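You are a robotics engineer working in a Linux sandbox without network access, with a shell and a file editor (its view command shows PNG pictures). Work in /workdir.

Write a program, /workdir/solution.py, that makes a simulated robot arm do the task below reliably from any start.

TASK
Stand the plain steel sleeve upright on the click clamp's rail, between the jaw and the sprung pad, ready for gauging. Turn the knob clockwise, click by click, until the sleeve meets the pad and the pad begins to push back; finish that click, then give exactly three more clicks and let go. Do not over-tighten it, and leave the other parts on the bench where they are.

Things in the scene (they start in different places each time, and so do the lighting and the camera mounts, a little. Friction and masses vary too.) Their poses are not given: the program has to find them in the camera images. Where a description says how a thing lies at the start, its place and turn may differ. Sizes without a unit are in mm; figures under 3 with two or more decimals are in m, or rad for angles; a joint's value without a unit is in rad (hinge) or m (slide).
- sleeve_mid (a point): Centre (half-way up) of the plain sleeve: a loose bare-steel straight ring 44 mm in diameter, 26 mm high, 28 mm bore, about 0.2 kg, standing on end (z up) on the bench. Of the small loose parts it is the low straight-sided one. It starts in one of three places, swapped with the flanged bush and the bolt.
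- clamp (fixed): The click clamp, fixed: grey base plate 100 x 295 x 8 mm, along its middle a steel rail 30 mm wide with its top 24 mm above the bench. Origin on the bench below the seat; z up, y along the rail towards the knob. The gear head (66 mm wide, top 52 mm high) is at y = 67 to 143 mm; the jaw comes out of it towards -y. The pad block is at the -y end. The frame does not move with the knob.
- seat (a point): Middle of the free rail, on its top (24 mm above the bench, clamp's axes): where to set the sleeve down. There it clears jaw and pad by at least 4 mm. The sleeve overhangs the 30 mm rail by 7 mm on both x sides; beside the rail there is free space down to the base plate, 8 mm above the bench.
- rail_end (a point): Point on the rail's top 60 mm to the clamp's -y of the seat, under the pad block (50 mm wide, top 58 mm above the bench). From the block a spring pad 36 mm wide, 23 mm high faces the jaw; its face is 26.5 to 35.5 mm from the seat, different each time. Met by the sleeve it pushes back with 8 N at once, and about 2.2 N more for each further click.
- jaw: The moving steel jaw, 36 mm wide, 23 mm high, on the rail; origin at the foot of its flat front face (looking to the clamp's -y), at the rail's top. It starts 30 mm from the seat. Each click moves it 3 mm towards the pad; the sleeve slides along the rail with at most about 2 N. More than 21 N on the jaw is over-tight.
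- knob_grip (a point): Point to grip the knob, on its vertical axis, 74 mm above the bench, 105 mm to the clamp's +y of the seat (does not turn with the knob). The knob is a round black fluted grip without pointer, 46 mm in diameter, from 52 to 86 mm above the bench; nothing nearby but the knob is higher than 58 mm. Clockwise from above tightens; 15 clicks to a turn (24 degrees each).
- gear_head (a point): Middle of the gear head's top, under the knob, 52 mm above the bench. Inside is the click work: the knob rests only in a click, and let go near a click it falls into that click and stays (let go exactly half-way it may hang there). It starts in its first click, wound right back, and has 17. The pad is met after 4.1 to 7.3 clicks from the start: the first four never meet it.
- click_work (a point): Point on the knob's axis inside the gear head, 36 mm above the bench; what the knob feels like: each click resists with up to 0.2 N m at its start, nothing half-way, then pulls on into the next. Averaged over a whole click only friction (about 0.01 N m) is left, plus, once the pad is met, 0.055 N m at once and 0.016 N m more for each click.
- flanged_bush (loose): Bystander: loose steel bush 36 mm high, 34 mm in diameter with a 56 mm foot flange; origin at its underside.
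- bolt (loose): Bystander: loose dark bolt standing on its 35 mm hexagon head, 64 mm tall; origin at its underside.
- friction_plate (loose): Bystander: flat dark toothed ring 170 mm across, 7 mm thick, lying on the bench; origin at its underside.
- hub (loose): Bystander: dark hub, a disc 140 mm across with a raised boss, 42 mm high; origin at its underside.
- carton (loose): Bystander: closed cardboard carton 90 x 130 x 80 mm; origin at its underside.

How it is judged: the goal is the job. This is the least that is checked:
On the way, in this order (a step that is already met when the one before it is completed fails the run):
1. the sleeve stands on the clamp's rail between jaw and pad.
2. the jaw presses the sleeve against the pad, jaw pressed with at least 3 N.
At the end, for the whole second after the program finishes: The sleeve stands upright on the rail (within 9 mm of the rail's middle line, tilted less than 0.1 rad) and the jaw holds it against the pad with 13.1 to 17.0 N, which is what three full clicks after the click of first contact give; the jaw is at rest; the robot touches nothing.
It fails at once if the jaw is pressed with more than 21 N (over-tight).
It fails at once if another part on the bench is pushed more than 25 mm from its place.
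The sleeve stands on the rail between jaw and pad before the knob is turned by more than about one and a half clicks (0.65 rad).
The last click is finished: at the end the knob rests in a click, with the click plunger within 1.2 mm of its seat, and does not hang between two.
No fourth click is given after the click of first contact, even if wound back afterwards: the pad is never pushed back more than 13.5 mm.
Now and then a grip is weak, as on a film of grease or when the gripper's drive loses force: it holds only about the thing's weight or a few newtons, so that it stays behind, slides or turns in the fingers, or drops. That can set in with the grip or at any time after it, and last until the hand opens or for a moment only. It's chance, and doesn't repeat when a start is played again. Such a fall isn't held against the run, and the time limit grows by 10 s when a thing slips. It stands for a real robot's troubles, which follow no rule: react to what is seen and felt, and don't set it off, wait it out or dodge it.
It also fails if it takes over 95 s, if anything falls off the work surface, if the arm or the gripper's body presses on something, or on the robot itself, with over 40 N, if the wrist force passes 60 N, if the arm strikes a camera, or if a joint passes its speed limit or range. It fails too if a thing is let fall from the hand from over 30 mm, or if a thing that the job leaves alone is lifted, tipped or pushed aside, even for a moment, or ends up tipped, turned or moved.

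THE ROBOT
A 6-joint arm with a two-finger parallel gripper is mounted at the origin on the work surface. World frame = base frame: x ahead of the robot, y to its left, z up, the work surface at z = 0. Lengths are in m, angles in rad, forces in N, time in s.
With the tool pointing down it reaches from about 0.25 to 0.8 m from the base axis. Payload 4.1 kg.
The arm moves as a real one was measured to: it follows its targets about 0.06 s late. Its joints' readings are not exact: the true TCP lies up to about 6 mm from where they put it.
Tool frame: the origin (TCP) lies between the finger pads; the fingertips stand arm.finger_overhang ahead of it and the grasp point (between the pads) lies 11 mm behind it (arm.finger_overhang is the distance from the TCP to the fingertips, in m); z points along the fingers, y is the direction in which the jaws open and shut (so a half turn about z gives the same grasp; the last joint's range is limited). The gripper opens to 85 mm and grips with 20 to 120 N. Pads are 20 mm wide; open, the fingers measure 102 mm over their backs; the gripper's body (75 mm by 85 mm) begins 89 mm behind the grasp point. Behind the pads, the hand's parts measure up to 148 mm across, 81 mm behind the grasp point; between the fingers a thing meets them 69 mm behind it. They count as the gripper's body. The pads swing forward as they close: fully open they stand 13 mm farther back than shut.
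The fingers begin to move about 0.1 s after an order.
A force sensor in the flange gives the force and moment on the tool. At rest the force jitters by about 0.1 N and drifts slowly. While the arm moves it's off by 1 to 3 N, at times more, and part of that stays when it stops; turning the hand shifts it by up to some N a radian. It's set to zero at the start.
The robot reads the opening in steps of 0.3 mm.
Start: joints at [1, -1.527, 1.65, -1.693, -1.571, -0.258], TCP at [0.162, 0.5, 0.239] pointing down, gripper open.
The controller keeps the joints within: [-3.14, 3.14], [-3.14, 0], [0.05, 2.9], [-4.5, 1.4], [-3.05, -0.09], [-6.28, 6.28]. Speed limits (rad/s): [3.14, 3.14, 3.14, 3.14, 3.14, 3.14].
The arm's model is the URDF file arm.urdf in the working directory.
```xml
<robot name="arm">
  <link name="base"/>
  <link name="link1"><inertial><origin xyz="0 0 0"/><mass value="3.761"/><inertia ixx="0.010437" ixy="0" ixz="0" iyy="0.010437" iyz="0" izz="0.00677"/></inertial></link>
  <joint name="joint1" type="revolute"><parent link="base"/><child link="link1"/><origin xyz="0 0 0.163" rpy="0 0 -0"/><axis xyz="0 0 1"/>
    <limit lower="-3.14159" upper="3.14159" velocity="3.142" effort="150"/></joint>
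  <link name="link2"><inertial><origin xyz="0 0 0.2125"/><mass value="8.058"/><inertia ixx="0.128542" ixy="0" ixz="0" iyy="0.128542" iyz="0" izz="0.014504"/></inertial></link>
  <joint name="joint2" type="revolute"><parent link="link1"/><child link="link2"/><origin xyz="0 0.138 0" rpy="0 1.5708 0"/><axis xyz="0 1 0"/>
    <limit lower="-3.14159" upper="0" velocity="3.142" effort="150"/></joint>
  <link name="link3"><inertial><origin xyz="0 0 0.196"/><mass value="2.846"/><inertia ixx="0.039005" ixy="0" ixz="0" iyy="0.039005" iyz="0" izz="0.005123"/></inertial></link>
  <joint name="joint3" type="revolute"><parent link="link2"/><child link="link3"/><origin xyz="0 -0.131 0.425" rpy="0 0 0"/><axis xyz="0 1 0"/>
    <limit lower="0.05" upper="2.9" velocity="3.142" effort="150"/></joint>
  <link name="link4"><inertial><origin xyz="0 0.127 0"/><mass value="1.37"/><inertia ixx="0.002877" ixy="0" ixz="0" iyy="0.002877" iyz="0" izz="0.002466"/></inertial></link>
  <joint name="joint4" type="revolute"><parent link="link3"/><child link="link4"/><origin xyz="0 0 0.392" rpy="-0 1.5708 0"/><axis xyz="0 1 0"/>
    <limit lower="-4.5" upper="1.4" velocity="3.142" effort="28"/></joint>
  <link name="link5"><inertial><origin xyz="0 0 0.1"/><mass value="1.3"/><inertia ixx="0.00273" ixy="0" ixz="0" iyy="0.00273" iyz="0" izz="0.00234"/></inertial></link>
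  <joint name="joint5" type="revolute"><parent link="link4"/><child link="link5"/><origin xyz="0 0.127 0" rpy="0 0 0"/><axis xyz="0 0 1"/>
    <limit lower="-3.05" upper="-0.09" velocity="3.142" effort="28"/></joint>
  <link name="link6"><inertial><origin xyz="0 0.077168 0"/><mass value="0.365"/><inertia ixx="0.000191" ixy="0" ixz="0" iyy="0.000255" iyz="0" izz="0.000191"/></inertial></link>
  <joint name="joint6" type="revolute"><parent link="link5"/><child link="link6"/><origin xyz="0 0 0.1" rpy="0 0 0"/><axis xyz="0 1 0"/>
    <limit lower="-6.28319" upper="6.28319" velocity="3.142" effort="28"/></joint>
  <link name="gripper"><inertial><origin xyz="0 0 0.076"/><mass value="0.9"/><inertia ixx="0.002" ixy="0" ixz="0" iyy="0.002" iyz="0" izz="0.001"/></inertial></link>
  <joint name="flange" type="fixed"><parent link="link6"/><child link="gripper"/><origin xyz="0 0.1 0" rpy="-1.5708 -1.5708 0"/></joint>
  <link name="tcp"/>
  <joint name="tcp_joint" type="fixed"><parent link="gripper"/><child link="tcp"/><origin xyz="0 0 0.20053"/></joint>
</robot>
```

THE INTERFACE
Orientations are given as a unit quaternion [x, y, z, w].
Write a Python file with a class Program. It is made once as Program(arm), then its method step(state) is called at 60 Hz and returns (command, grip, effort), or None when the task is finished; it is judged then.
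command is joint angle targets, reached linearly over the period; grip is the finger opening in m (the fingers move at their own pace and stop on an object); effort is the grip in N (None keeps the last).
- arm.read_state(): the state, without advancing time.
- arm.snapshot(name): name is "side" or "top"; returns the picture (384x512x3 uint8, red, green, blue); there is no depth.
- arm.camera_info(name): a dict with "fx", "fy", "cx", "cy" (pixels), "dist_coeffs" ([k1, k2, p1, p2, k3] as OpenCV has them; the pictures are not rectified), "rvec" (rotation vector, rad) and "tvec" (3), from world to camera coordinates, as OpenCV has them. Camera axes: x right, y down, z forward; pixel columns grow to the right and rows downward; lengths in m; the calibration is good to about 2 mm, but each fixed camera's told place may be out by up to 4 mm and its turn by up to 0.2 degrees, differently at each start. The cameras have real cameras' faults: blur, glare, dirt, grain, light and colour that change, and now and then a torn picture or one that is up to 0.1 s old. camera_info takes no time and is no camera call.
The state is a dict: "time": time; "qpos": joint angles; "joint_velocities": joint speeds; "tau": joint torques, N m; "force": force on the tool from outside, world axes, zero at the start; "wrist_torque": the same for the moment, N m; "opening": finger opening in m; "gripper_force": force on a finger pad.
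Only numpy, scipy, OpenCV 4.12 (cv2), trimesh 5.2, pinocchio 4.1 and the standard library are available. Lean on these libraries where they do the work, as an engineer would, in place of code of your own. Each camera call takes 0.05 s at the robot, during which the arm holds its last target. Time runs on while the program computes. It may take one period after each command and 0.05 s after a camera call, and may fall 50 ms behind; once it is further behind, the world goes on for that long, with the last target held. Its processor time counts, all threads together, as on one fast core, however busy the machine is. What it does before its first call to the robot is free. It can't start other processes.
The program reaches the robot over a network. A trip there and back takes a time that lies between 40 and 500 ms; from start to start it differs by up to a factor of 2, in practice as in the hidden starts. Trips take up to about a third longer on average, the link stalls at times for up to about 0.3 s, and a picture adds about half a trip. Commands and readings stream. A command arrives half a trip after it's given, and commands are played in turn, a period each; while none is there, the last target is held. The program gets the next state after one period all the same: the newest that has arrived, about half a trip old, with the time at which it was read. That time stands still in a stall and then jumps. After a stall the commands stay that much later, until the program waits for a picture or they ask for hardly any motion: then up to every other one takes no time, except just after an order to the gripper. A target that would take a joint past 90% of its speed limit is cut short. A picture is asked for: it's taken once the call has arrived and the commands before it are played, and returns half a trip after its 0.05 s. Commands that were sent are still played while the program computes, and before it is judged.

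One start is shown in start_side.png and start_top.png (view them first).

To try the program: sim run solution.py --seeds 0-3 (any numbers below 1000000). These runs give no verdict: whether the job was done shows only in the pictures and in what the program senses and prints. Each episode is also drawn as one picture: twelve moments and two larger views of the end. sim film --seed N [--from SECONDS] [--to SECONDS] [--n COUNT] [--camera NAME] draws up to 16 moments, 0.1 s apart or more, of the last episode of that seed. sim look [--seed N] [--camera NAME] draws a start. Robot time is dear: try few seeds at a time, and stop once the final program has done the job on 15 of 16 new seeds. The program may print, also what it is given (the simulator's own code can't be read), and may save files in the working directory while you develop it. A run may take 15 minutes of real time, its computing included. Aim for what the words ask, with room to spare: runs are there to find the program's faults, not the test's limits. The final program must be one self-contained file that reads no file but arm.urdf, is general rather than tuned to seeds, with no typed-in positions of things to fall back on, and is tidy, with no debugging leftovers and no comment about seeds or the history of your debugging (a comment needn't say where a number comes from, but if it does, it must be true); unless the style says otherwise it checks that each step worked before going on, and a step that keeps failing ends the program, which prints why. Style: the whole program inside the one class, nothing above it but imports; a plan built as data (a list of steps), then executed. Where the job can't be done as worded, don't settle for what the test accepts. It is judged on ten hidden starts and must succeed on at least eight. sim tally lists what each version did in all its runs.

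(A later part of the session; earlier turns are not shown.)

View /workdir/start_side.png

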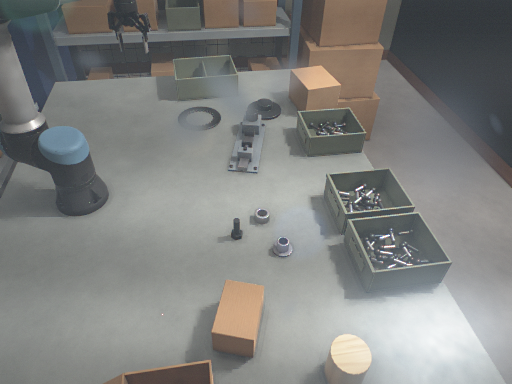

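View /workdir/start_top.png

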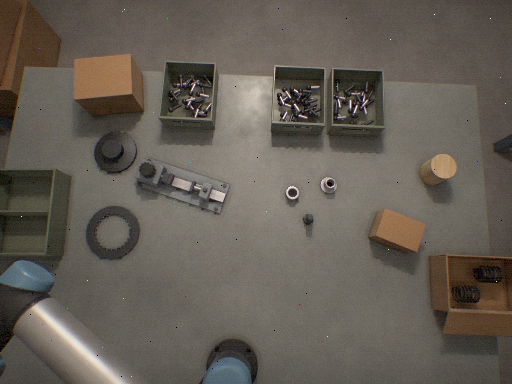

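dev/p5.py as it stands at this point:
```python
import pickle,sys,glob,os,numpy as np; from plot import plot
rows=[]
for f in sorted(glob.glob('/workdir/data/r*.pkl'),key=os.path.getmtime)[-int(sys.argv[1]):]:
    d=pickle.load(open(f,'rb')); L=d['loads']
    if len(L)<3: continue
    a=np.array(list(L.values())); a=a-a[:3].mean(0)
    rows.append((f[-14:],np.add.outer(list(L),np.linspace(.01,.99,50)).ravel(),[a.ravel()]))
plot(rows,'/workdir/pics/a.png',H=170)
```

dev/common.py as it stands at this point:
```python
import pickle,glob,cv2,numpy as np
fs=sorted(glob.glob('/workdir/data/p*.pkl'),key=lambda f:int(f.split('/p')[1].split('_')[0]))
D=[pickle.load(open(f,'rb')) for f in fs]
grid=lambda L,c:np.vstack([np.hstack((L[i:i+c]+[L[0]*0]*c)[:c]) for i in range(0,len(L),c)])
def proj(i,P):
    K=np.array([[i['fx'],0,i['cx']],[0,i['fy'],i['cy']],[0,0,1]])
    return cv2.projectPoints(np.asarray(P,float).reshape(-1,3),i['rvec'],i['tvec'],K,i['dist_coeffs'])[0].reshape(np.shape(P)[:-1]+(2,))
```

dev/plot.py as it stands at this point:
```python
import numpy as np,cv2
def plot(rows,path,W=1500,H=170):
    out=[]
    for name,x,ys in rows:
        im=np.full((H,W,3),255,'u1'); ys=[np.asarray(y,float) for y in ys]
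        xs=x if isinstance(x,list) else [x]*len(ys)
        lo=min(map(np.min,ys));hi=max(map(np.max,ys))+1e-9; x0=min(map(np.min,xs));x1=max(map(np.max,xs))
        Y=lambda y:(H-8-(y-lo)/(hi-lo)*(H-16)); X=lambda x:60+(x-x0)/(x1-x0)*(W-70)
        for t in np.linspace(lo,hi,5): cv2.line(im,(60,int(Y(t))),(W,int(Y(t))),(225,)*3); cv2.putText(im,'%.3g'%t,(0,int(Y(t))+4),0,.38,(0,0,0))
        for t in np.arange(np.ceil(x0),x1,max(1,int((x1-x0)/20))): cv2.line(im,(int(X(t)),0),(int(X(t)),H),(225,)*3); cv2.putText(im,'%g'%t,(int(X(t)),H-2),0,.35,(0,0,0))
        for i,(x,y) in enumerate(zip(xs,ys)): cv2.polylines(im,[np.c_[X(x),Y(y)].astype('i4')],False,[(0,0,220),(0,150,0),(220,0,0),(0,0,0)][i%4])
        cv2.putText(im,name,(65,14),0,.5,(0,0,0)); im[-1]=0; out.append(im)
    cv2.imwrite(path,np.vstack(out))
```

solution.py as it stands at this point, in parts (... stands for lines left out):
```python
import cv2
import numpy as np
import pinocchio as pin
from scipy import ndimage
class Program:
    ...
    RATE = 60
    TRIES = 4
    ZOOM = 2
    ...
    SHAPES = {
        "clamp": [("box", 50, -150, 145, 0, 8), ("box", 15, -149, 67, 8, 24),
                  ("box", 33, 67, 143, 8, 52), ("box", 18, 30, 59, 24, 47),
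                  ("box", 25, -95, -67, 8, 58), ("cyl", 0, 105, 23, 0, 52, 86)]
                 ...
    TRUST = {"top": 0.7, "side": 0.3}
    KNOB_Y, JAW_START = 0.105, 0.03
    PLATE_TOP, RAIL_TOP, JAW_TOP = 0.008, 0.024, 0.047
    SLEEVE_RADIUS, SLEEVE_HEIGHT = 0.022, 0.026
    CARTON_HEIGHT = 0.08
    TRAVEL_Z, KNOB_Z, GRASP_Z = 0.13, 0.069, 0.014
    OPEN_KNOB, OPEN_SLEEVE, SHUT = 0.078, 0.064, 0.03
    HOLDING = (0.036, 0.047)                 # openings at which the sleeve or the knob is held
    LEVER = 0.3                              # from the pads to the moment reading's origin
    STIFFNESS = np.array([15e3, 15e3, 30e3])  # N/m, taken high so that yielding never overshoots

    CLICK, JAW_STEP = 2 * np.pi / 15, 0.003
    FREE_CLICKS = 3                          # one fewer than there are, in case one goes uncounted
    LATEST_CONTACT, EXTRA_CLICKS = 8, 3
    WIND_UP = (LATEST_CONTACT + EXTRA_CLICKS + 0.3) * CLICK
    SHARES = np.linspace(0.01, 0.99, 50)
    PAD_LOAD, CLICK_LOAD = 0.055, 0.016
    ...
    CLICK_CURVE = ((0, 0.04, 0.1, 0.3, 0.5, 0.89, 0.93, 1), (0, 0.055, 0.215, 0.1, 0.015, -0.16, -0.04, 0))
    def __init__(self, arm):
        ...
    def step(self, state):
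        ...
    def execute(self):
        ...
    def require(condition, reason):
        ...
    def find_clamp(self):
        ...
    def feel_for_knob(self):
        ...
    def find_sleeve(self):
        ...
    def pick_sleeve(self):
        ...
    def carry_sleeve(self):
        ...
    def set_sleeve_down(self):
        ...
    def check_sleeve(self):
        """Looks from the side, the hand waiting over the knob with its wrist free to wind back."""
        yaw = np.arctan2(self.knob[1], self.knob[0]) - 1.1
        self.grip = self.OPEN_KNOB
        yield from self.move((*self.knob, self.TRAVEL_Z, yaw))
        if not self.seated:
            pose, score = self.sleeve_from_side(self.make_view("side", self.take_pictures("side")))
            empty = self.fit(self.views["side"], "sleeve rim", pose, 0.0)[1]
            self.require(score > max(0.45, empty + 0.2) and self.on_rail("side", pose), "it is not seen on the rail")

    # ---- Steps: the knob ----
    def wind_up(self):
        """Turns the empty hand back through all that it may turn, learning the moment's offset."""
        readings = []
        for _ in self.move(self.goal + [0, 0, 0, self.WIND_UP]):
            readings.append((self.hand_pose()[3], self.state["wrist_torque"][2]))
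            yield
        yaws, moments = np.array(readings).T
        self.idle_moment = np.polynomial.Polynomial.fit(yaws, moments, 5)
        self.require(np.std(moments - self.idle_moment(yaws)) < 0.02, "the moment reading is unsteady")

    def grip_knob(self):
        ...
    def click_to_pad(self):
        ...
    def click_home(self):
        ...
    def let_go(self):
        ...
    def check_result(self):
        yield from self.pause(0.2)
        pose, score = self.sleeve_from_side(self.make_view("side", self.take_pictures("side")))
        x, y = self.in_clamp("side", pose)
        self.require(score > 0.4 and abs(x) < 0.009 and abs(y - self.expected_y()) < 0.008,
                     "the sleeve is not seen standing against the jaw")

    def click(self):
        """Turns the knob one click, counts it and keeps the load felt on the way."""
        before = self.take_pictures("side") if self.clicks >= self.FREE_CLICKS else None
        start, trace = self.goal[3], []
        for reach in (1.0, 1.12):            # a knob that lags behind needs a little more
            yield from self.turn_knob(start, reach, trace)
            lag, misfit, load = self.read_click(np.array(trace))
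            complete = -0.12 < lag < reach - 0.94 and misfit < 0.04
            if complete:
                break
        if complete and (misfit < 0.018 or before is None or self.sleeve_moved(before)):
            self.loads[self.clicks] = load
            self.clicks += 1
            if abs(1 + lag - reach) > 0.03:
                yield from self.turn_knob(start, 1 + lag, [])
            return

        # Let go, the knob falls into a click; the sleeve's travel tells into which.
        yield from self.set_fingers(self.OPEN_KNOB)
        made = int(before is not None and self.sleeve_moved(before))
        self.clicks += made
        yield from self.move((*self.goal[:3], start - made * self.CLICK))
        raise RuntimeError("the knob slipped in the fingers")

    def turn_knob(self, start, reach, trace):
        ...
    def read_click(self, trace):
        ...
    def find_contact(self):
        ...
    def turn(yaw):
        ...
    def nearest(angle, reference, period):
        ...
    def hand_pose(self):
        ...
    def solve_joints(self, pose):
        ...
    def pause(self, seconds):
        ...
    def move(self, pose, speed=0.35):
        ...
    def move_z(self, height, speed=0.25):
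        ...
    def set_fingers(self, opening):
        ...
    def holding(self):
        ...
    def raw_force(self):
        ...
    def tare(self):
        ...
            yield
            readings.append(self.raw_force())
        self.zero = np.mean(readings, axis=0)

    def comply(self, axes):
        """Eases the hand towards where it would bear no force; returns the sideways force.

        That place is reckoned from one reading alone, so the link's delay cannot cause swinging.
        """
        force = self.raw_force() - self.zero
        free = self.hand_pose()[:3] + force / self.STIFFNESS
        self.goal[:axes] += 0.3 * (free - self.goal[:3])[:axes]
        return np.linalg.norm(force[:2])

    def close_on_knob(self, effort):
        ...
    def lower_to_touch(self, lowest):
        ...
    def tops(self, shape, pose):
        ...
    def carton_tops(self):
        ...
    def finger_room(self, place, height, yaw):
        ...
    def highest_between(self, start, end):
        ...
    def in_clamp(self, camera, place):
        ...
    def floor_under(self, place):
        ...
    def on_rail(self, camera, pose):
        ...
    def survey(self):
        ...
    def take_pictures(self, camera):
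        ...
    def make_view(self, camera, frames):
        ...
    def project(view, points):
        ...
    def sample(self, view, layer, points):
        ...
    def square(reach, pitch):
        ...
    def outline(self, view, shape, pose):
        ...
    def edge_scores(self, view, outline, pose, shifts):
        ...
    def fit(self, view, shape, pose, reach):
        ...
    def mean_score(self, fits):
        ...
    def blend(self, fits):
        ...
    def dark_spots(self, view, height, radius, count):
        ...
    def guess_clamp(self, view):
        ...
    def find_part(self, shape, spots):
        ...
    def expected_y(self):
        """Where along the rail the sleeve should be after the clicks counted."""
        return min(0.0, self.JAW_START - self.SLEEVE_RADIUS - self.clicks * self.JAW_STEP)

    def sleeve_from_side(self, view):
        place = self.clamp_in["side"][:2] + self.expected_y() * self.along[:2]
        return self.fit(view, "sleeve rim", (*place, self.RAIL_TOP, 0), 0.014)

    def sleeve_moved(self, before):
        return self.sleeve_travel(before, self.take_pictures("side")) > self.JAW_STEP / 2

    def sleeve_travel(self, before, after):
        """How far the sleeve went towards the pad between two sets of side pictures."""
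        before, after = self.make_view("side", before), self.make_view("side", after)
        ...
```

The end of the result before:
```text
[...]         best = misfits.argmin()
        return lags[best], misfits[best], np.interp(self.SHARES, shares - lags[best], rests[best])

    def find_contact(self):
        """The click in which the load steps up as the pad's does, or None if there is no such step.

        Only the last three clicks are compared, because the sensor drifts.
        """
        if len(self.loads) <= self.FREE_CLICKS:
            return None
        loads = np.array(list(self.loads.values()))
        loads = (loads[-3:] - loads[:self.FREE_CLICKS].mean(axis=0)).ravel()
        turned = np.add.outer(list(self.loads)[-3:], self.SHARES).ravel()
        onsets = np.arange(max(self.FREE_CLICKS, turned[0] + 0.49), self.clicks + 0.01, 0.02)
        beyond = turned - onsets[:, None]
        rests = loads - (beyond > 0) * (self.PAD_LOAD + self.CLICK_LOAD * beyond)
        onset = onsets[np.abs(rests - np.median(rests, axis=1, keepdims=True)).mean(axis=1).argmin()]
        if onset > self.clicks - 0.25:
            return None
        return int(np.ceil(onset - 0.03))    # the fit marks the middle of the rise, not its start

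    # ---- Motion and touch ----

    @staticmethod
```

```bash
cd /workdir; python3 - <<'E'
s=open('solution.py').read()
s=s.replace('''"it is not seen on the rail")
''','''"it is not seen on the rail")
            self.seated = True
''').replace("self.idle_moment(yaws)) < 0.02","self.idle_moment(yaws)) < 0.03")
s=s.replace("# N/m, taken high so that yielding never overshoots","# N/m, taken high so that yielding is cautious")
s=s.replace("so the link's delay cannot cause swinging.","so corrections do not pile up in a delay.")
open('solution.py','w').write(s)
E
sim run solution.py --seeds 100-107 | grep -v printed
```

```text
seed 100: ran (72.78 s, 1.63 s of it while the program computed)
  peaks (forces smoothed over 0.04 s; joint_speed as a share of its limit): {'wrist_N': 14.27, 'joint_speed': 0.77}
    20.9 s: could not pick the sleeve up: it stayed behind
    Done: the pad was met in click 6, the knob rests in click 9.
    Load by click, N m: 1: 0.002, 2: 0.003, 3: 0.013, 4: 0.015, 5: 0.014, 6: 0.052, 7: 0.094, 8: 0.113, 9: 0.131
seed 101: ran (57.3 s, 1.43 s of it while the program computed)
  peaks (forces smoothed over 0.04 s; joint_speed as a share of its limit): {'wrist_N': 16.45, 'joint_speed': 0.69}
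    Done: the pad was met in click 5, the knob rests in click 8.
    Load by click, N m: 1: 0.008, 2: 0.008, 3: 0.004, 4: 0.000, 5: 0.031, 6: 0.076, 7: 0.102, 8: 0.123
seed 102: ran (63.45 s, 1.67 s of it while the program computed)
  peaks (forces smoothed over 0.04 s; joint_speed as a share of its limit): {'wrist_N': 17.55, 'joint_speed': 0.69}
    31.6 s: could not see that it stands: it is not seen on the rail
    Done: the pad was met in click 6, the knob rests in click 9.
    Load by click, N m: 1: 0.006, 2: 0.008, 3: 0.015, 4: 0.016, 5: 0.014, 6: 0.025, 7: 0.085, 8: 0.100, 9: 0.119
seed 103: ran (63.77 s, 1.67 s of it while the program computed)
  peaks (forces smoothed over 0.04 s; joint_speed as a share of its limit): {'wrist_N': 24.17, 'joint_speed': 0.7}
    31.2 s: could not see that it stands: it is not seen on the rail
    Done: the pad was met in click 7, the knob rests in click 10.
    Load by click, N m: 1: 0.016, 2: 0.020, 3: 0.025, 4: 0.026, 5: 0.021, 6: 0.012, 7: 0.020, 8: 0.076, 9: 0.097, 10: 0.105
seed 104: ran (63.03 s, 1.33 s of it while the program computed)
  peaks (forces smoothed over 0.04 s; joint_speed as a share of its limit): {'wrist_N': 16.67, 'joint_speed': 0.71}
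    50.0 s: could not click up to the pad: the knob slipped in the fingers
    Done: the pad was met in click 4, the knob rests in click 7.
    Load by click, N m: 1: 0.003, 2: 0.007, 3: 0.009, 4: 0.014, 5: 0.083, 6: 0.100, 7: 0.122
seed 105: ran (61.27 s, 1.25 s of it while the program computed)
  peaks (forces smoothed over 0.04 s; joint_speed as a share of its limit): {'wrist_N': 16.67, 'joint_speed': 0.69}
    Done: the pad was met in click 7, the knob rests in click 10.
    Load by click, N m: 1: 0.009, 2: 0.015, 3: 0.010, 4: 0.010, 5: 0.004, 6: 0.005, 7: 0.037, 8: 0.096, 9: 0.109, 10: 0.139
seed 106: ran (61.74 s, 1.18 s of it while the program computed)
  peaks (forces smoothed over 0.04 s; joint_speed as a share of its limit): {'wrist_N': 19.48, 'joint_speed': 0.69}
    Done: the pad was met in click 7, the knob rests in click 10.
    Load by click, N m: 1: -0.000, 2: 0.009, 3: 0.017, 4: 0.026, 5: 0.028, 6: 0.028, 7: 0.042, 8: 0.099, 9: 0.116, 10: 0.130
seed 107: ran (57.89 s, 1.27 s of it while the program computed)
  peaks (forces smoothed over 0.04 s; joint_speed as a share of its limit): {'wrist_N': 19.16, 'joint_speed': 0.69}
    Done: the pad was met in click 7, the knob rests in click 10.
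    Load by click, N m: 1: -0.015, 2: -0.006, 3: 0.005, 4: 0.016, 5: 0.020, 6: 0.036, 7: 0.036, 8: 0.101, 9: 0.118, 10: 0.133
seed 100 drawn, picture: /workdir/pics/film_40_100.png
seed 101 drawn, picture: /workdir/pics/film_40_101.png
seed 102 drawn, picture: /workdir/pics/film_40_102.png
seed 103 drawn, picture: /workdir/pics/film_40_103.png
seed 104 drawn, picture: /workdir/pics/film_40_104.png
seed 105 drawn, picture: /workdir/pics/film_40_105.png
seed 106 drawn, picture: /workdir/pics/film_40_106.png
seed 107 drawn, picture: /workdir/pics/film_40_107.png
8 run
```

```bash
cd /workdir; sim film --seed 104 --from 46 --to 51 --n 12 --camera side; cp pics/film_40_104.png pics/keep104.png; cat solution.py dev/wrap.py > dev/run.py; sim run dev/run.py --seeds 103-104 | grep -v printed; python3 dev/p5.py 2
```

View /workdir/pics/a.png

View /workdir/pics/keep104.png

```text
picture: /workdir/pics/part_0_104.png
seed 103: ran (77.78 s, 2.26 s of it while the program computed)
  peaks (forces smoothed over 0.04 s; joint_speed as a share of its limit): {'wrist_N': 23.6, 'joint_speed': 0.78}
    sleeve [ 0.501 -0.22   0.   ] 0.83; bush [ 0.609 -0.218  0.   ] 0.51; bolt [ 0.423 -0.239  0.   ] 0.69; 21.5 s: could not pick the sleeve up: it stayed behind
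    sleeve [ 0.494 -0.226  0.   ] 0.81; bush [ 0.609 -0.218  0.   ] 0.51; bolt [ 0.423 -0.24   0.   ] 0.69; touch None 0.0249
    side sleeve [-5.3  3.4] 0.34
    44.3 s: could not see that it stands: it is not seen on the rail
    sleeve [ 0.439 -0.024  0.024] 0.78; bush [ 0.609 -0.218  0.   ] 0.5; bolt [ 0.423 -0.239  0.   ] 0.69; side sleeve [ -2.5 -13.5] 0.44
    travel 0.003300000000000001
    side sleeve [  1.  -23.1] 0.49
    Done: the pad was met in click 7, the knob rests in click 10.
    Load by click, N m: 1: 0.013, 2: 0.015, 3: 0.026, 4: 0.020, 5: 0.021, 6: 0.015, 7: 0.021, 8: 0.078, 9: 0.088, 10: 0.105
    find 0.0, feel 0.0, find 14.0, pick 14.0, find 21.5, pick 24.8, carry 34.2, set 37.3, see 42.8, find 44.3, pick 46.4, carry 46.4, set 46.4, see 46.4, wind 49.6, grip 53.3, click 56.9, give 70.7, let 74.5, see 75.6
    offset [-0.0003 -0.0069]
    lag [  5   5   0   0  -5   5 -15  15   5  10] misfit [11  9  7  9  7 14 19 10  8 11] load {1: 13, 2: 14, 3: 25, 4: 19, 5: 20, 6: 15, 7: 20, 8: 78, 9: 87, 10: 104}
    r216019755.pkl
seed 104: ran (56.72 s, 1.34 s of it while the program computed)
  peaks (forces smoothed over 0.04 s; joint_speed as a share of its limit): {'wrist_N': 16.54, 'joint_speed': 0.71}
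    sleeve [ 0.338 -0.255  0.   ] 0.88; bush [ 0.551 -0.179  0.   ] 0.59; bolt [ 0.492 -0.308  0.   ] 0.64; touch None 0.024
    side sleeve [-2.9 -4.9] 0.57
    side sleeve [ -1.6 -19.7] 0.51
    Done: the pad was met in click 5, the knob rests in click 8.
    Load by click, N m: 1: 0.004, 2: 0.005, 3: 0.007, 4: 0.014, 5: 0.019, 6: 0.085, 7: 0.102, 8: 0.124
    find 0.0, feel 0.0, find 13.4, pick 13.4, carry 20.6, set 25.3, see 30.8, wind 31.6, grip 35.7, click 39.5, give 49.3, let 53.3, see 54.4
    offset [-0.0002  0.0008]
    lag [ 5 10  5  5  0  5  5 15] misfit [10  7  7  9 17  9 10 14] load {1: 4, 2: 4, 3: 6, 4: 14, 5: 18, 6: 85, 7: 101, 8: 123}
    r215968605.pkl
seed 103 drawn, picture: /workdir/pics/film_42_103.png
seed 104 drawn, picture: /workdir/pics/film_42_104.png
2 run
```

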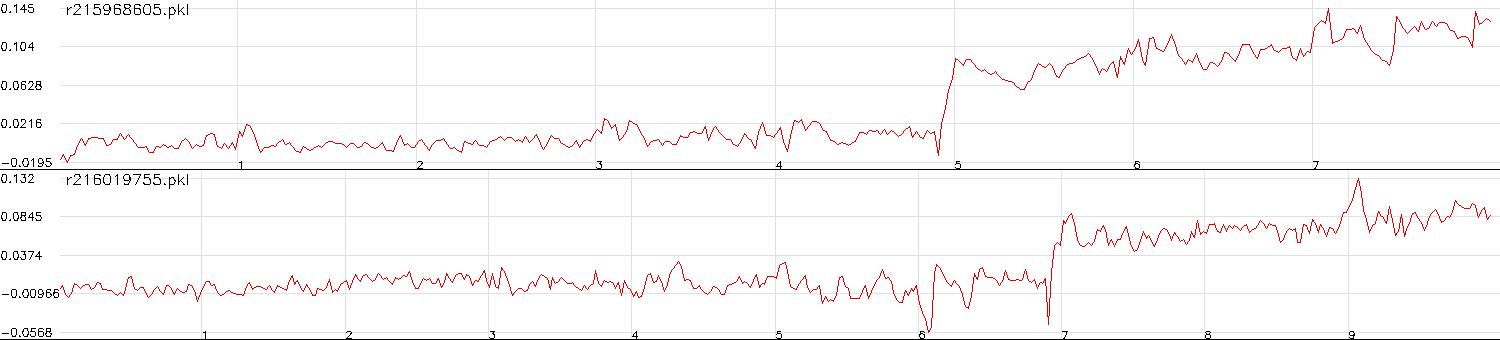

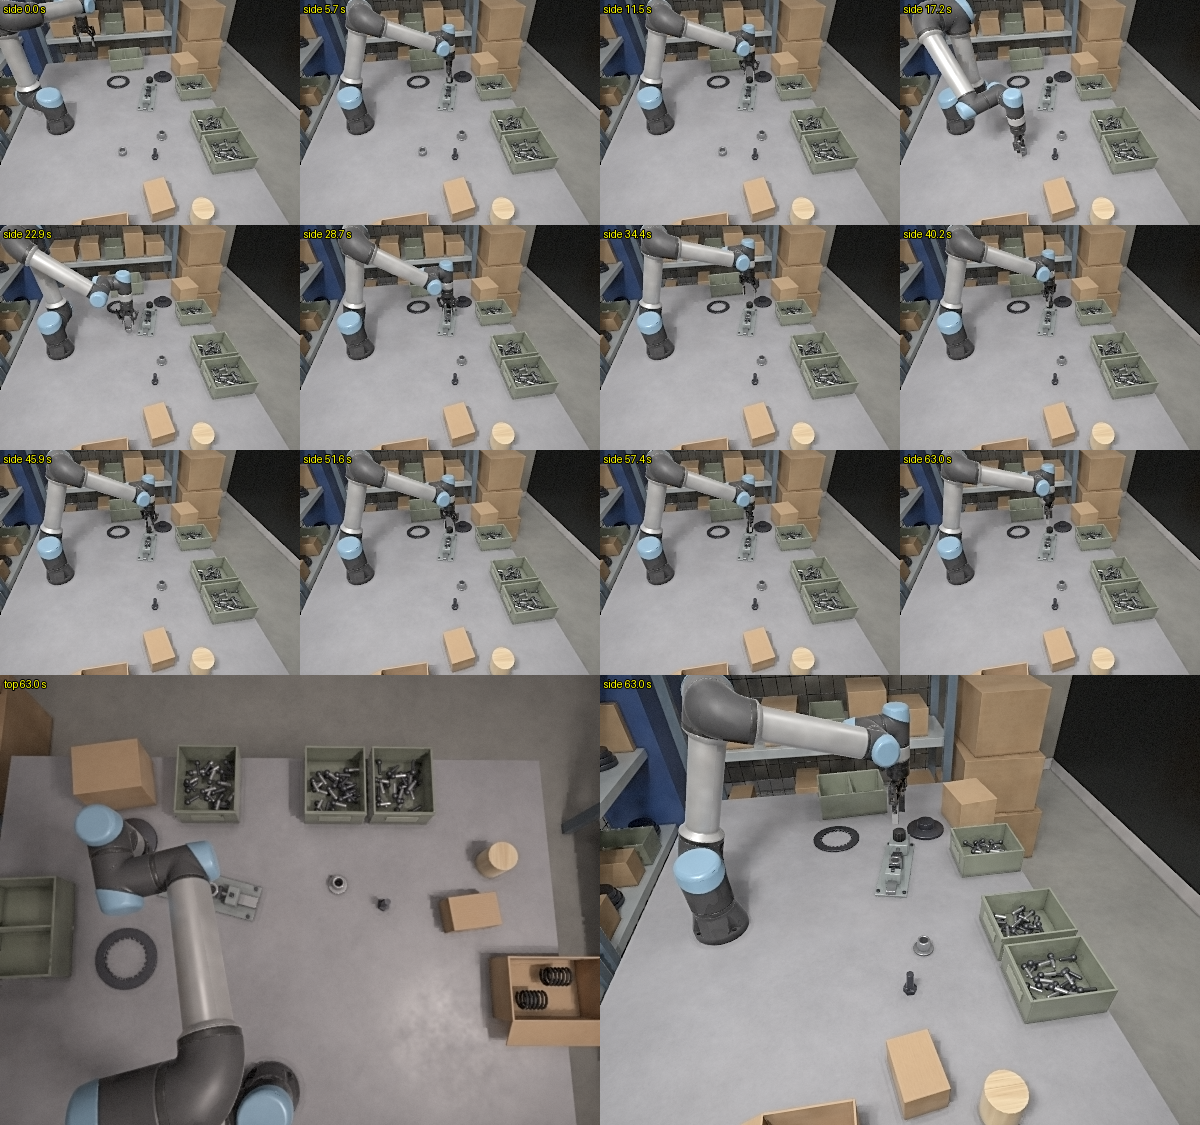

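```bash
cd /workdir; cat > dev/t9.py <<'E'
import pickle,sys,glob,numpy as np,cv2; sys.path.insert(0,'/workdir')
from solution import Program
from common import grid
L=[]
for f in sorted(glob.glob('/workdir/data/r*.pkl')):
    d=pickle.load(open(f,'rb')); p=Program.__new__(Program)
    p.arm=type('A',(),{'camera_info':staticmethod(lambda n:d['info'][n])}); p.clamp_in=d['clamp_in']; p.along=d['along']
    P=[x for x in d['pics'] if x[0][:4] in('clic','give')]; o=[]
    for a,b in zip(P,P[1:]):
        p.clicks=a[1]; o.append(round(float(p.sleeve_travel(a[3],b[3]))*1e3,1))
    print(f[-13:],o)
    if f[-13:-4] in('215968605','216019755','214637006'):
        for a in P[:5]:
            p.clicks=a[1]; v=p.make_view('side',a[3]); c=p.project(v,np.r_[p.clamp_in['side'][:2],.04]).round()
            im=cv2.getRectSubPix(np.exp(v['image']),(61,61),tuple(map(float,c))); L.append(cv2.resize(((im-im.min())/np.ptp(im)*255).astype('u1'),None,fx=5,fy=5,interpolation=cv2.INTER_CUBIC))
cv2.imwrite('/workdir/pics/a.png',grid(L,5))
E
python3 dev/t9.py
```

View /workdir/pics/a.png

View /workdir/pics/part_0_104.png

```text
214423982.pkl [2.9, 2.9, 2.8, 3.0]
214431647.pkl [3.3, 2.4, 3.1, 2.8]
214632910.pkl [3.3, 2.4, 3.1, 2.8, 3.0]
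214637006.pkl [1.8, 2.8, 2.8, 2.9, 3.0]
214642293.pkl [2.9, 3.6, 2.6, 2.6, 2.9, 3.7]
214643740.pkl [2.7, 2.7, 3.1, 2.7, 3.0]
214851129.pkl [2.9, 3.6, 2.5, 2.6, 2.7, 3.8, 0.0, -0.2, 0.0]
214956665.pkl [3.1, 2.6, 0.0, 0.0, 0.0, 3.0, 2.8, -0.1, 0.0]
215082274.pkl [2.4, 2.9, 0.0, 2.7, 3.0]
215086110.pkl [3.1, 2.6, 3.3, 2.6, 2.8, 3.1]
215087733.pkl [3.9, 0.1, 3.1, 2.8, 2.7]
215090731.pkl [3.1, 2.6, 2.9, 3.0, 3.3, 3.2]
215187010.pkl [2.7, 2.9, 2.8, 2.9]
215190261.pkl [2.7, 2.8, 0.0, 3.0, 3.3]
215197781.pkl [2.8, 3.2, 2.2, 2.9, 3.2, 2.7]
215212351.pkl [3.9, 1.5, 3.0, 2.3, 0.0, 4.3, 1.8]
215428914.pkl [3.3, 2.5, 3.4, 2.5, 2.9]
215436849.pkl [2.6, 2.9, 0.0, 3.1, 3.4]
215493310.pkl []
215968605.pkl [3.9, 1.2, 3.2, 2.1]
216019755.pkl [1.2, 3.9, 2.5, 3.3, 0.0, 4.1, -0.1]
```

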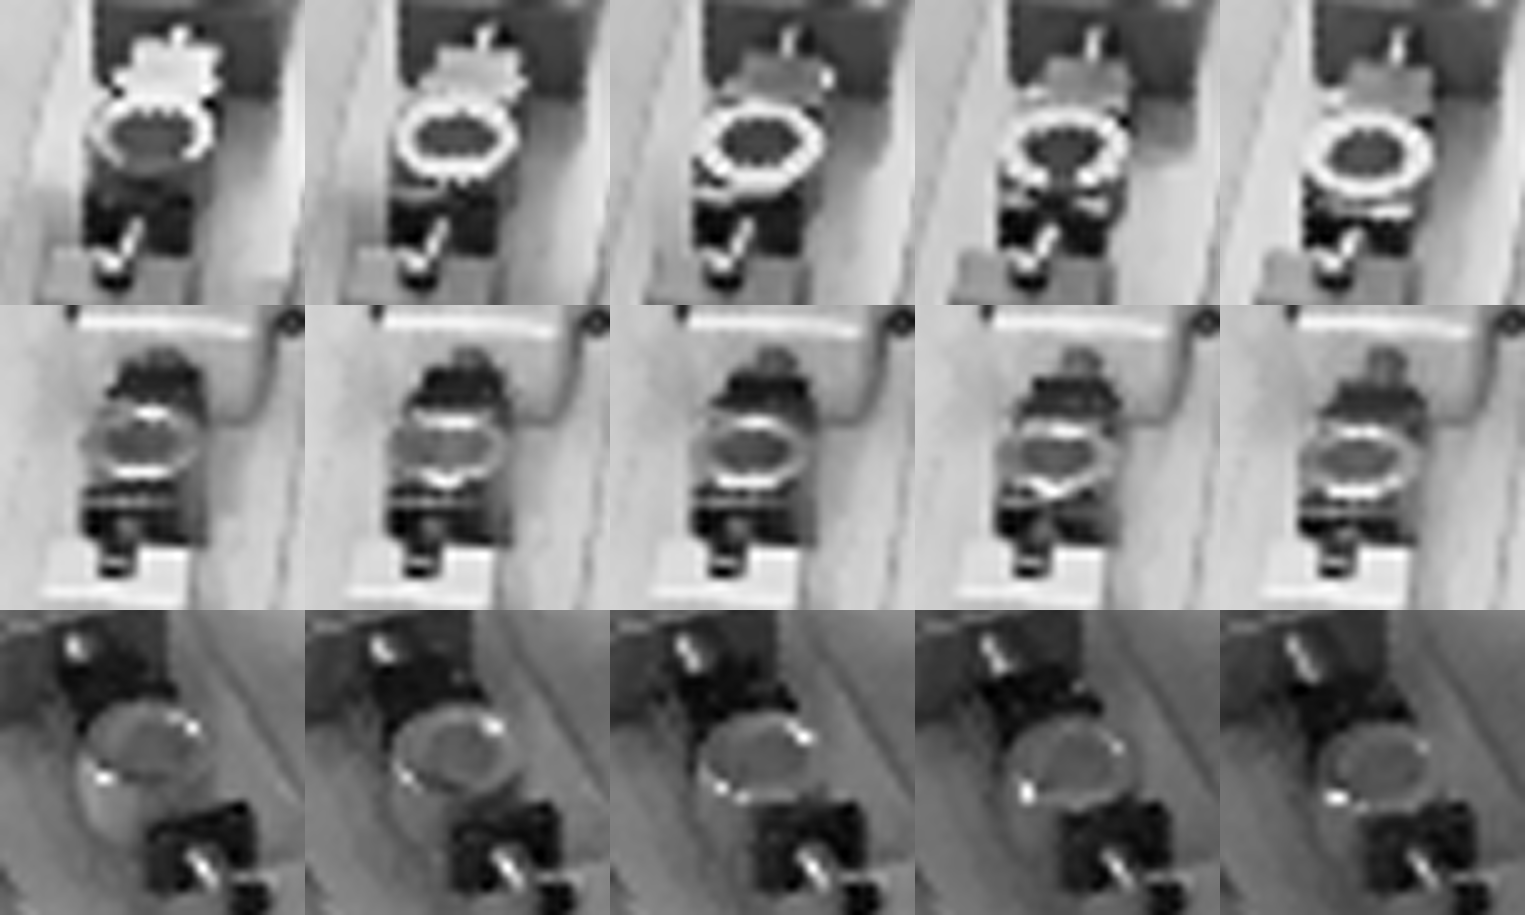

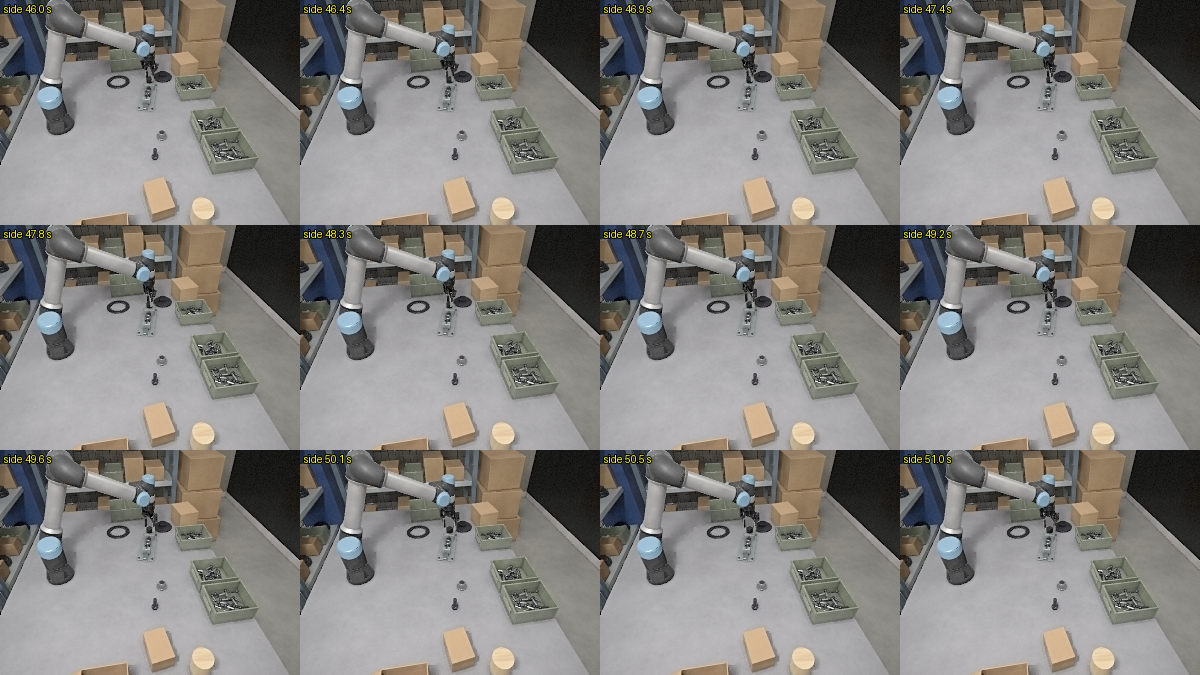

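```bash
cd /workdir; cat > dev/t10.py <<'E'
import pickle,sys,glob,numpy as np,cv2,itertools; sys.path.insert(0,'/workdir')
from solution import Program
pairs=[]
for f in sorted(glob.glob('/workdir/data/r*.pkl')):
    d=pickle.load(open(f,'rb')); p=Program.__new__(Program)
    p.arm=type('A',(),{'camera_info':staticmethod(lambda n,d=d:d['info'][n])}); p.clamp_in=d['clamp_in']; p.along=d['along']
    P=[x for x in d['pics'] if x[0][:4] in('clic','give')]; V=[p.make_view('side',x[3]) for x in P]
    inj=f[-13:-4] in('214851129','214956665')
    for i in range(len(P)-1):
        moved=P[i+1][1]>P[i][1]
        if i+1<len(P) and not moved and not inj: moved=True       # doubtful click: picture after the turn, before counting
        if i>0 and P[i][1]==P[i-1][1] and not inj: moved=False
        if inj: p.clicks=P[i][1]; moved=p.sleeve_travel(P[i][3],P[i+1][3])>.0015
        pairs.append((p,P[i][1],V[i],V[i+1],moved))
def travel(p,n,a,b,jaw,R,clip,blur,hp):
    p.clicks=n; pts=p.square(.06,.0015); x,y=pts[:,0],pts[:,1]
    m=(np.hypot(x,y)<R)|(jaw&(abs(x)<R-.004)&(y>0)&(y<.029+R))
    c=p.clamp_in['side']; pts=(pts[m]+[0,p.expected_y(),.049])@p.turn(c[3]).T+c[:3]
    T=np.linspace(-.003,.006,46); out=[]
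    hi=np.percentile(p.sample(a,'image',pts[None]),clip)
    for v in(a,b):
        im=np.minimum(v['image'],hi)
        if blur: im=cv2.GaussianBlur(im,(0,0),blur)
        if hp: im=im-cv2.GaussianBlur(im,(0,0),hp)
        out.append({**v,'image':im})
    return T[cv2.matchTemplate(p.sample(out[1],'image',pts-T[:,None,None]*p.along),p.sample(out[0],'image',pts[None]),cv2.TM_CCOEFF_NORMED).argmax()]*1e3
mv=np.array([q[4] for q in pairs]); print(mv.sum(),(~mv).sum())
for k in itertools.product((False,True),(.022,.026),(100,85),(0,1.5),(0,)):
    t=np.array([travel(*q[:4],*k) for q in pairs]); print(k,np.sort(t[mv])[:4].round(1),t[mv].mean().round(2),t[mv].std().round(2),'still',np.abs(t[~mv]).max().round(1))
E
python3 dev/t10.py
cat > dev/t11.py <<'E'
import pickle,sys,glob,numpy as np; sys.path.insert(0,'/workdir')
from plot import plot
rows=[]
for f in('214851129','214956665'):
    T=pickle.load(open('/workdir/data/r%s.pkl'%f,'rb'))['traces']
    rows.append((f,[t[0][:,0]+1.2*i for i,t in enumerate(T)],[t[0][:,1] for t in T]))
plot(rows,'/workdir/pics/a.png',H=300,W=1800)
E
python3 dev/t11.py
```

View /workdir/pics/a.png

```text
99 13
(False, 0.022, 100, 0, 0) [-1.   0.2  1.   1.2] 2.87 0.78 still 0.2
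(False, 0.022, 100, 1.5, 0) [-1.8 -0.2  0.6  0.6] 2.79 0.89 still 0.2
(False, 0.022, 85, 0, 0) [-1.2  0.2  1.2  1.2] 2.82 0.73 still 0.2
(False, 0.022, 85, 1.5, 0) [-1.6  0.   0.   0.4] 2.78 0.9 still 0.4
(False, 0.026, 100, 0, 0) [1.  1.  1.4 1.4] 2.82 0.56 still 0.2
(False, 0.026, 100, 1.5, 0) [0.6 0.6 0.8 1.2] 2.8 0.65 still 0.2
(False, 0.026, 85, 0, 0) [1.2 1.2 1.6 1.8] 2.81 0.48 still 0.2
(False, 0.026, 85, 1.5, 0) [0.2 0.8 1.  1.2] 2.8 0.66 still 0.4
(True, 0.022, 100, 0, 0) [1.2 1.8 1.8 2. ] 2.94 0.53 still 0.2
(True, 0.022, 100, 1.5, 0) [1.2 1.8 2.  2. ] 2.97 0.54 still 0.2
(True, 0.022, 85, 0, 0) [1.4 2.2 2.2 2.2] 2.93 0.46 still 0.2
(True, 0.022, 85, 1.5, 0) [1.4 2.  2.  2. ] 2.98 0.5 still 0.2
(True, 0.026, 100, 0, 0) [1.4 1.8 1.8 1.8] 2.82 0.47 still 0.2
(True, 0.026, 100, 1.5, 0) [1.2 1.4 1.8 2. ] 2.87 0.54 still 0.2
(True, 0.026, 85, 0, 0) [1.6 1.8 2.  2. ] 2.81 0.42 still 0.2
(True, 0.026, 85, 1.5, 0) [1.4 1.4 1.8 1.8] 2.87 0.54 still 0.4
```

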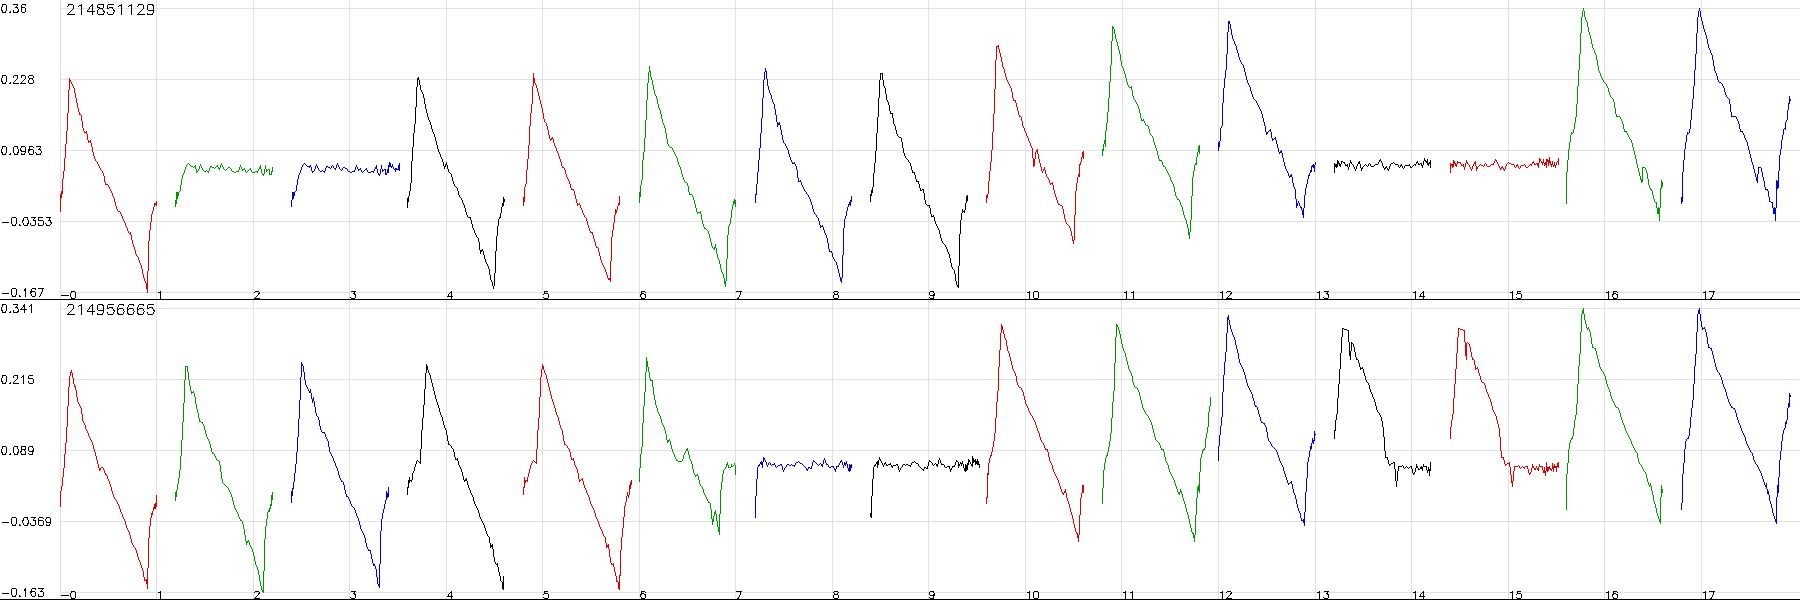

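```bash
cd /workdir; python3 - <<'E'
s=open('solution.py').read()
a=s.index("        if complete and (misfit < 0.018"); b=s.index("            self.loads[self.clicks] = load")
s=s[:a]+'''        # A knob that has pulled the hand along is past the point from which it falls back.
        pulled = sum(share > 0.5 and moment < -0.06 for share, moment in trace) >= 3
        if complete and (pulled or misfit < 0.022 or self.jaw_moved(before)):
'''+s[b:]
a=s.index("        # Let go, the knob falls"); b=s.index('        raise RuntimeError("the knob slipped')
s=s[:a]+'''        # Let go, the knob falls into a click; the jaw's travel tells into which.
        yield from self.set_fingers(self.OPEN_KNOB)
        yield from self.move((*self.goal[:3], start))
        self.clicks += int(pulled or self.jaw_moved(before))
'''+s[b:]
a=s.index("    def sleeve_moved")
s=s[:a]+'''    def jaw_moved(self, before):
        return before is not None and self.jaw_travel(before, self.take_pictures("side")) > self.JAW_STEP / 3

    def jaw_travel(self, before, after):
        """How far the tops of jaw and sleeve went towards the pad between two sets of side pictures."""
        clamp, patch = self.clamp_in["side"], self.square(0.06, 0.0015)
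        x, y, _ = patch.T
        patch = patch[(np.hypot(x, y) < 0.024) | ((np.abs(x) < 0.02) & (y > 0) & (y < 0.053))]
        patch = (patch + [0, self.expected_y(), self.JAW_TOP + 0.002]) @ self.turn(clamp[3]).T + clamp[:3]
        travels = np.linspace(-0.003, 0.006, 46)
        was = self.sample(self.make_view("side", before), "image", patch[None])
        now = self.sample(self.make_view("side", after), "image", patch - travels[:, None, None] * self.along)
        glint = np.float32(np.percentile(was, 85))
        match = cv2.matchTemplate(np.minimum(now, glint), np.minimum(was, glint), cv2.TM_CCOEFF_NORMED)
        return travels[match.argmax()]
'''
s=s.replace("score > 0.4 and abs(x)","score > 0.3 and abs(x)")
open('solution.py','w').write(s)
E
sed -i 's/sleeve_travel/jaw_travel/g' dev/wrap.py dev/t9.py; python3 dev/t9.py
(cat solution.py dev/wrap.py; echo "FORCE=False; EVENTS=[(4,.45,999),(101,.35,999)]"; cat dev/inj.py) > dev/runb.py; sim run dev/runb.py --seeds 104 | grep -v printed
```

```text
214423982.pkl [3.2, 2.4, 3.2, 2.8]
214431647.pkl [3.2, 2.6, 2.8, 2.6]
214632910.pkl [3.2, 2.4, 2.6, 2.6, 2.8]
214637006.pkl [3.4, 3.0, 2.0, 3.0, 2.6]
214642293.pkl [2.6, 3.8, 2.8, 2.6, 2.8, 3.2]
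214643740.pkl [2.8, 2.6, 3.2, 2.8, 2.8]
214851129.pkl [3.2, 2.8, 3.0, 2.6, 3.0, 3.4, 0.2, -0.2, 0.0]
214956665.pkl [3.4, 2.0, 0.0, 0.0, 0.0, 3.4, 2.6, -0.2, 0.0]
215082274.pkl [3.0, 2.6, 0.0, 2.8, 2.8]
215086110.pkl [3.2, 2.8, 3.2, 2.4, 3.0, 3.0]
215087733.pkl [4.2, 1.4, 3.8, 2.2, 3.4]
215090731.pkl [2.6, 2.8, 2.8, 3.0, 3.2, 3.0]
215187010.pkl [2.6, 3.0, 2.0, 3.0]
215190261.pkl [2.8, 2.8, 0.0, 2.8, 3.0]
215197781.pkl [2.8, 3.2, 2.8, 2.6, 3.0, 3.2]
215212351.pkl [3.8, 2.2, 3.2, 2.6, 0.0, 3.6, 2.2]
215428914.pkl [3.2, 2.8, 3.2, 2.4, 3.2]
215436849.pkl [2.8, 2.8, 0.0, 2.8, 3.2]
215493310.pkl []
215968605.pkl [3.4, 2.0, 3.0, 2.4]
216019755.pkl [2.2, 3.8, 2.2, 3.6, 0.2, 2.8, 2.2]
seed 104: ran (71.81 s, 1.5 s of it while the program computed)
  peaks (forces smoothed over 0.04 s; joint_speed as a share of its limit): {'wrist_N': 16.56, 'joint_speed': 0.71}
    sleeve [ 0.338 -0.255  0.   ] 0.88; bush [ 0.551 -0.179  0.   ] 0.59; bolt [ 0.492 -0.308  0.   ] 0.64; touch None 0.024
    side sleeve [-2.9 -4.9] 0.57
    inject (4, 0.45, 999) 46.6
    travel 0.0022000000000000006
    49.1 s: could not click up to the pad: the knob slipped in the fingers
    inject (101, 0.35, 999) 56.7
    travel -0.00019999999999999966
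    59.3 s: could not give three more clicks: the knob slipped in the fingers
    side sleeve [ -1.8 -20.2] 0.52
    Done: the pad was met in click 5, the knob rests in click 8.
    Load by click, N m: 1: 0.004, 2: 0.005, 3: 0.007, 4: 0.014, 6: 0.080, 7: 0.102, 8: 0.123
    find 0.0, feel 0.0, find 13.3, pick 13.3, carry 20.6, set 25.3, see 30.8, wind 31.6, grip 35.7, click 39.5, grip 49.1, click 53.2, give 55.6, grip 59.3, click 63.3, give 63.3, let 68.4, see 69.5
    offset [-0.0002  0.0008]
    lag [  5  10   5   5 -65  50  45 -20  75  65  65   0] misfit [10  7  7  9 60 83  9 47 60 11 11  9] load {1: 4, 2: 4, 3: 6, 4: 14, 6: 79, 7: 101, 8: 122}
    r216243857.pkl
seed 104 drawn, picture: /workdir/pics/film_43_104.png
1 run
```

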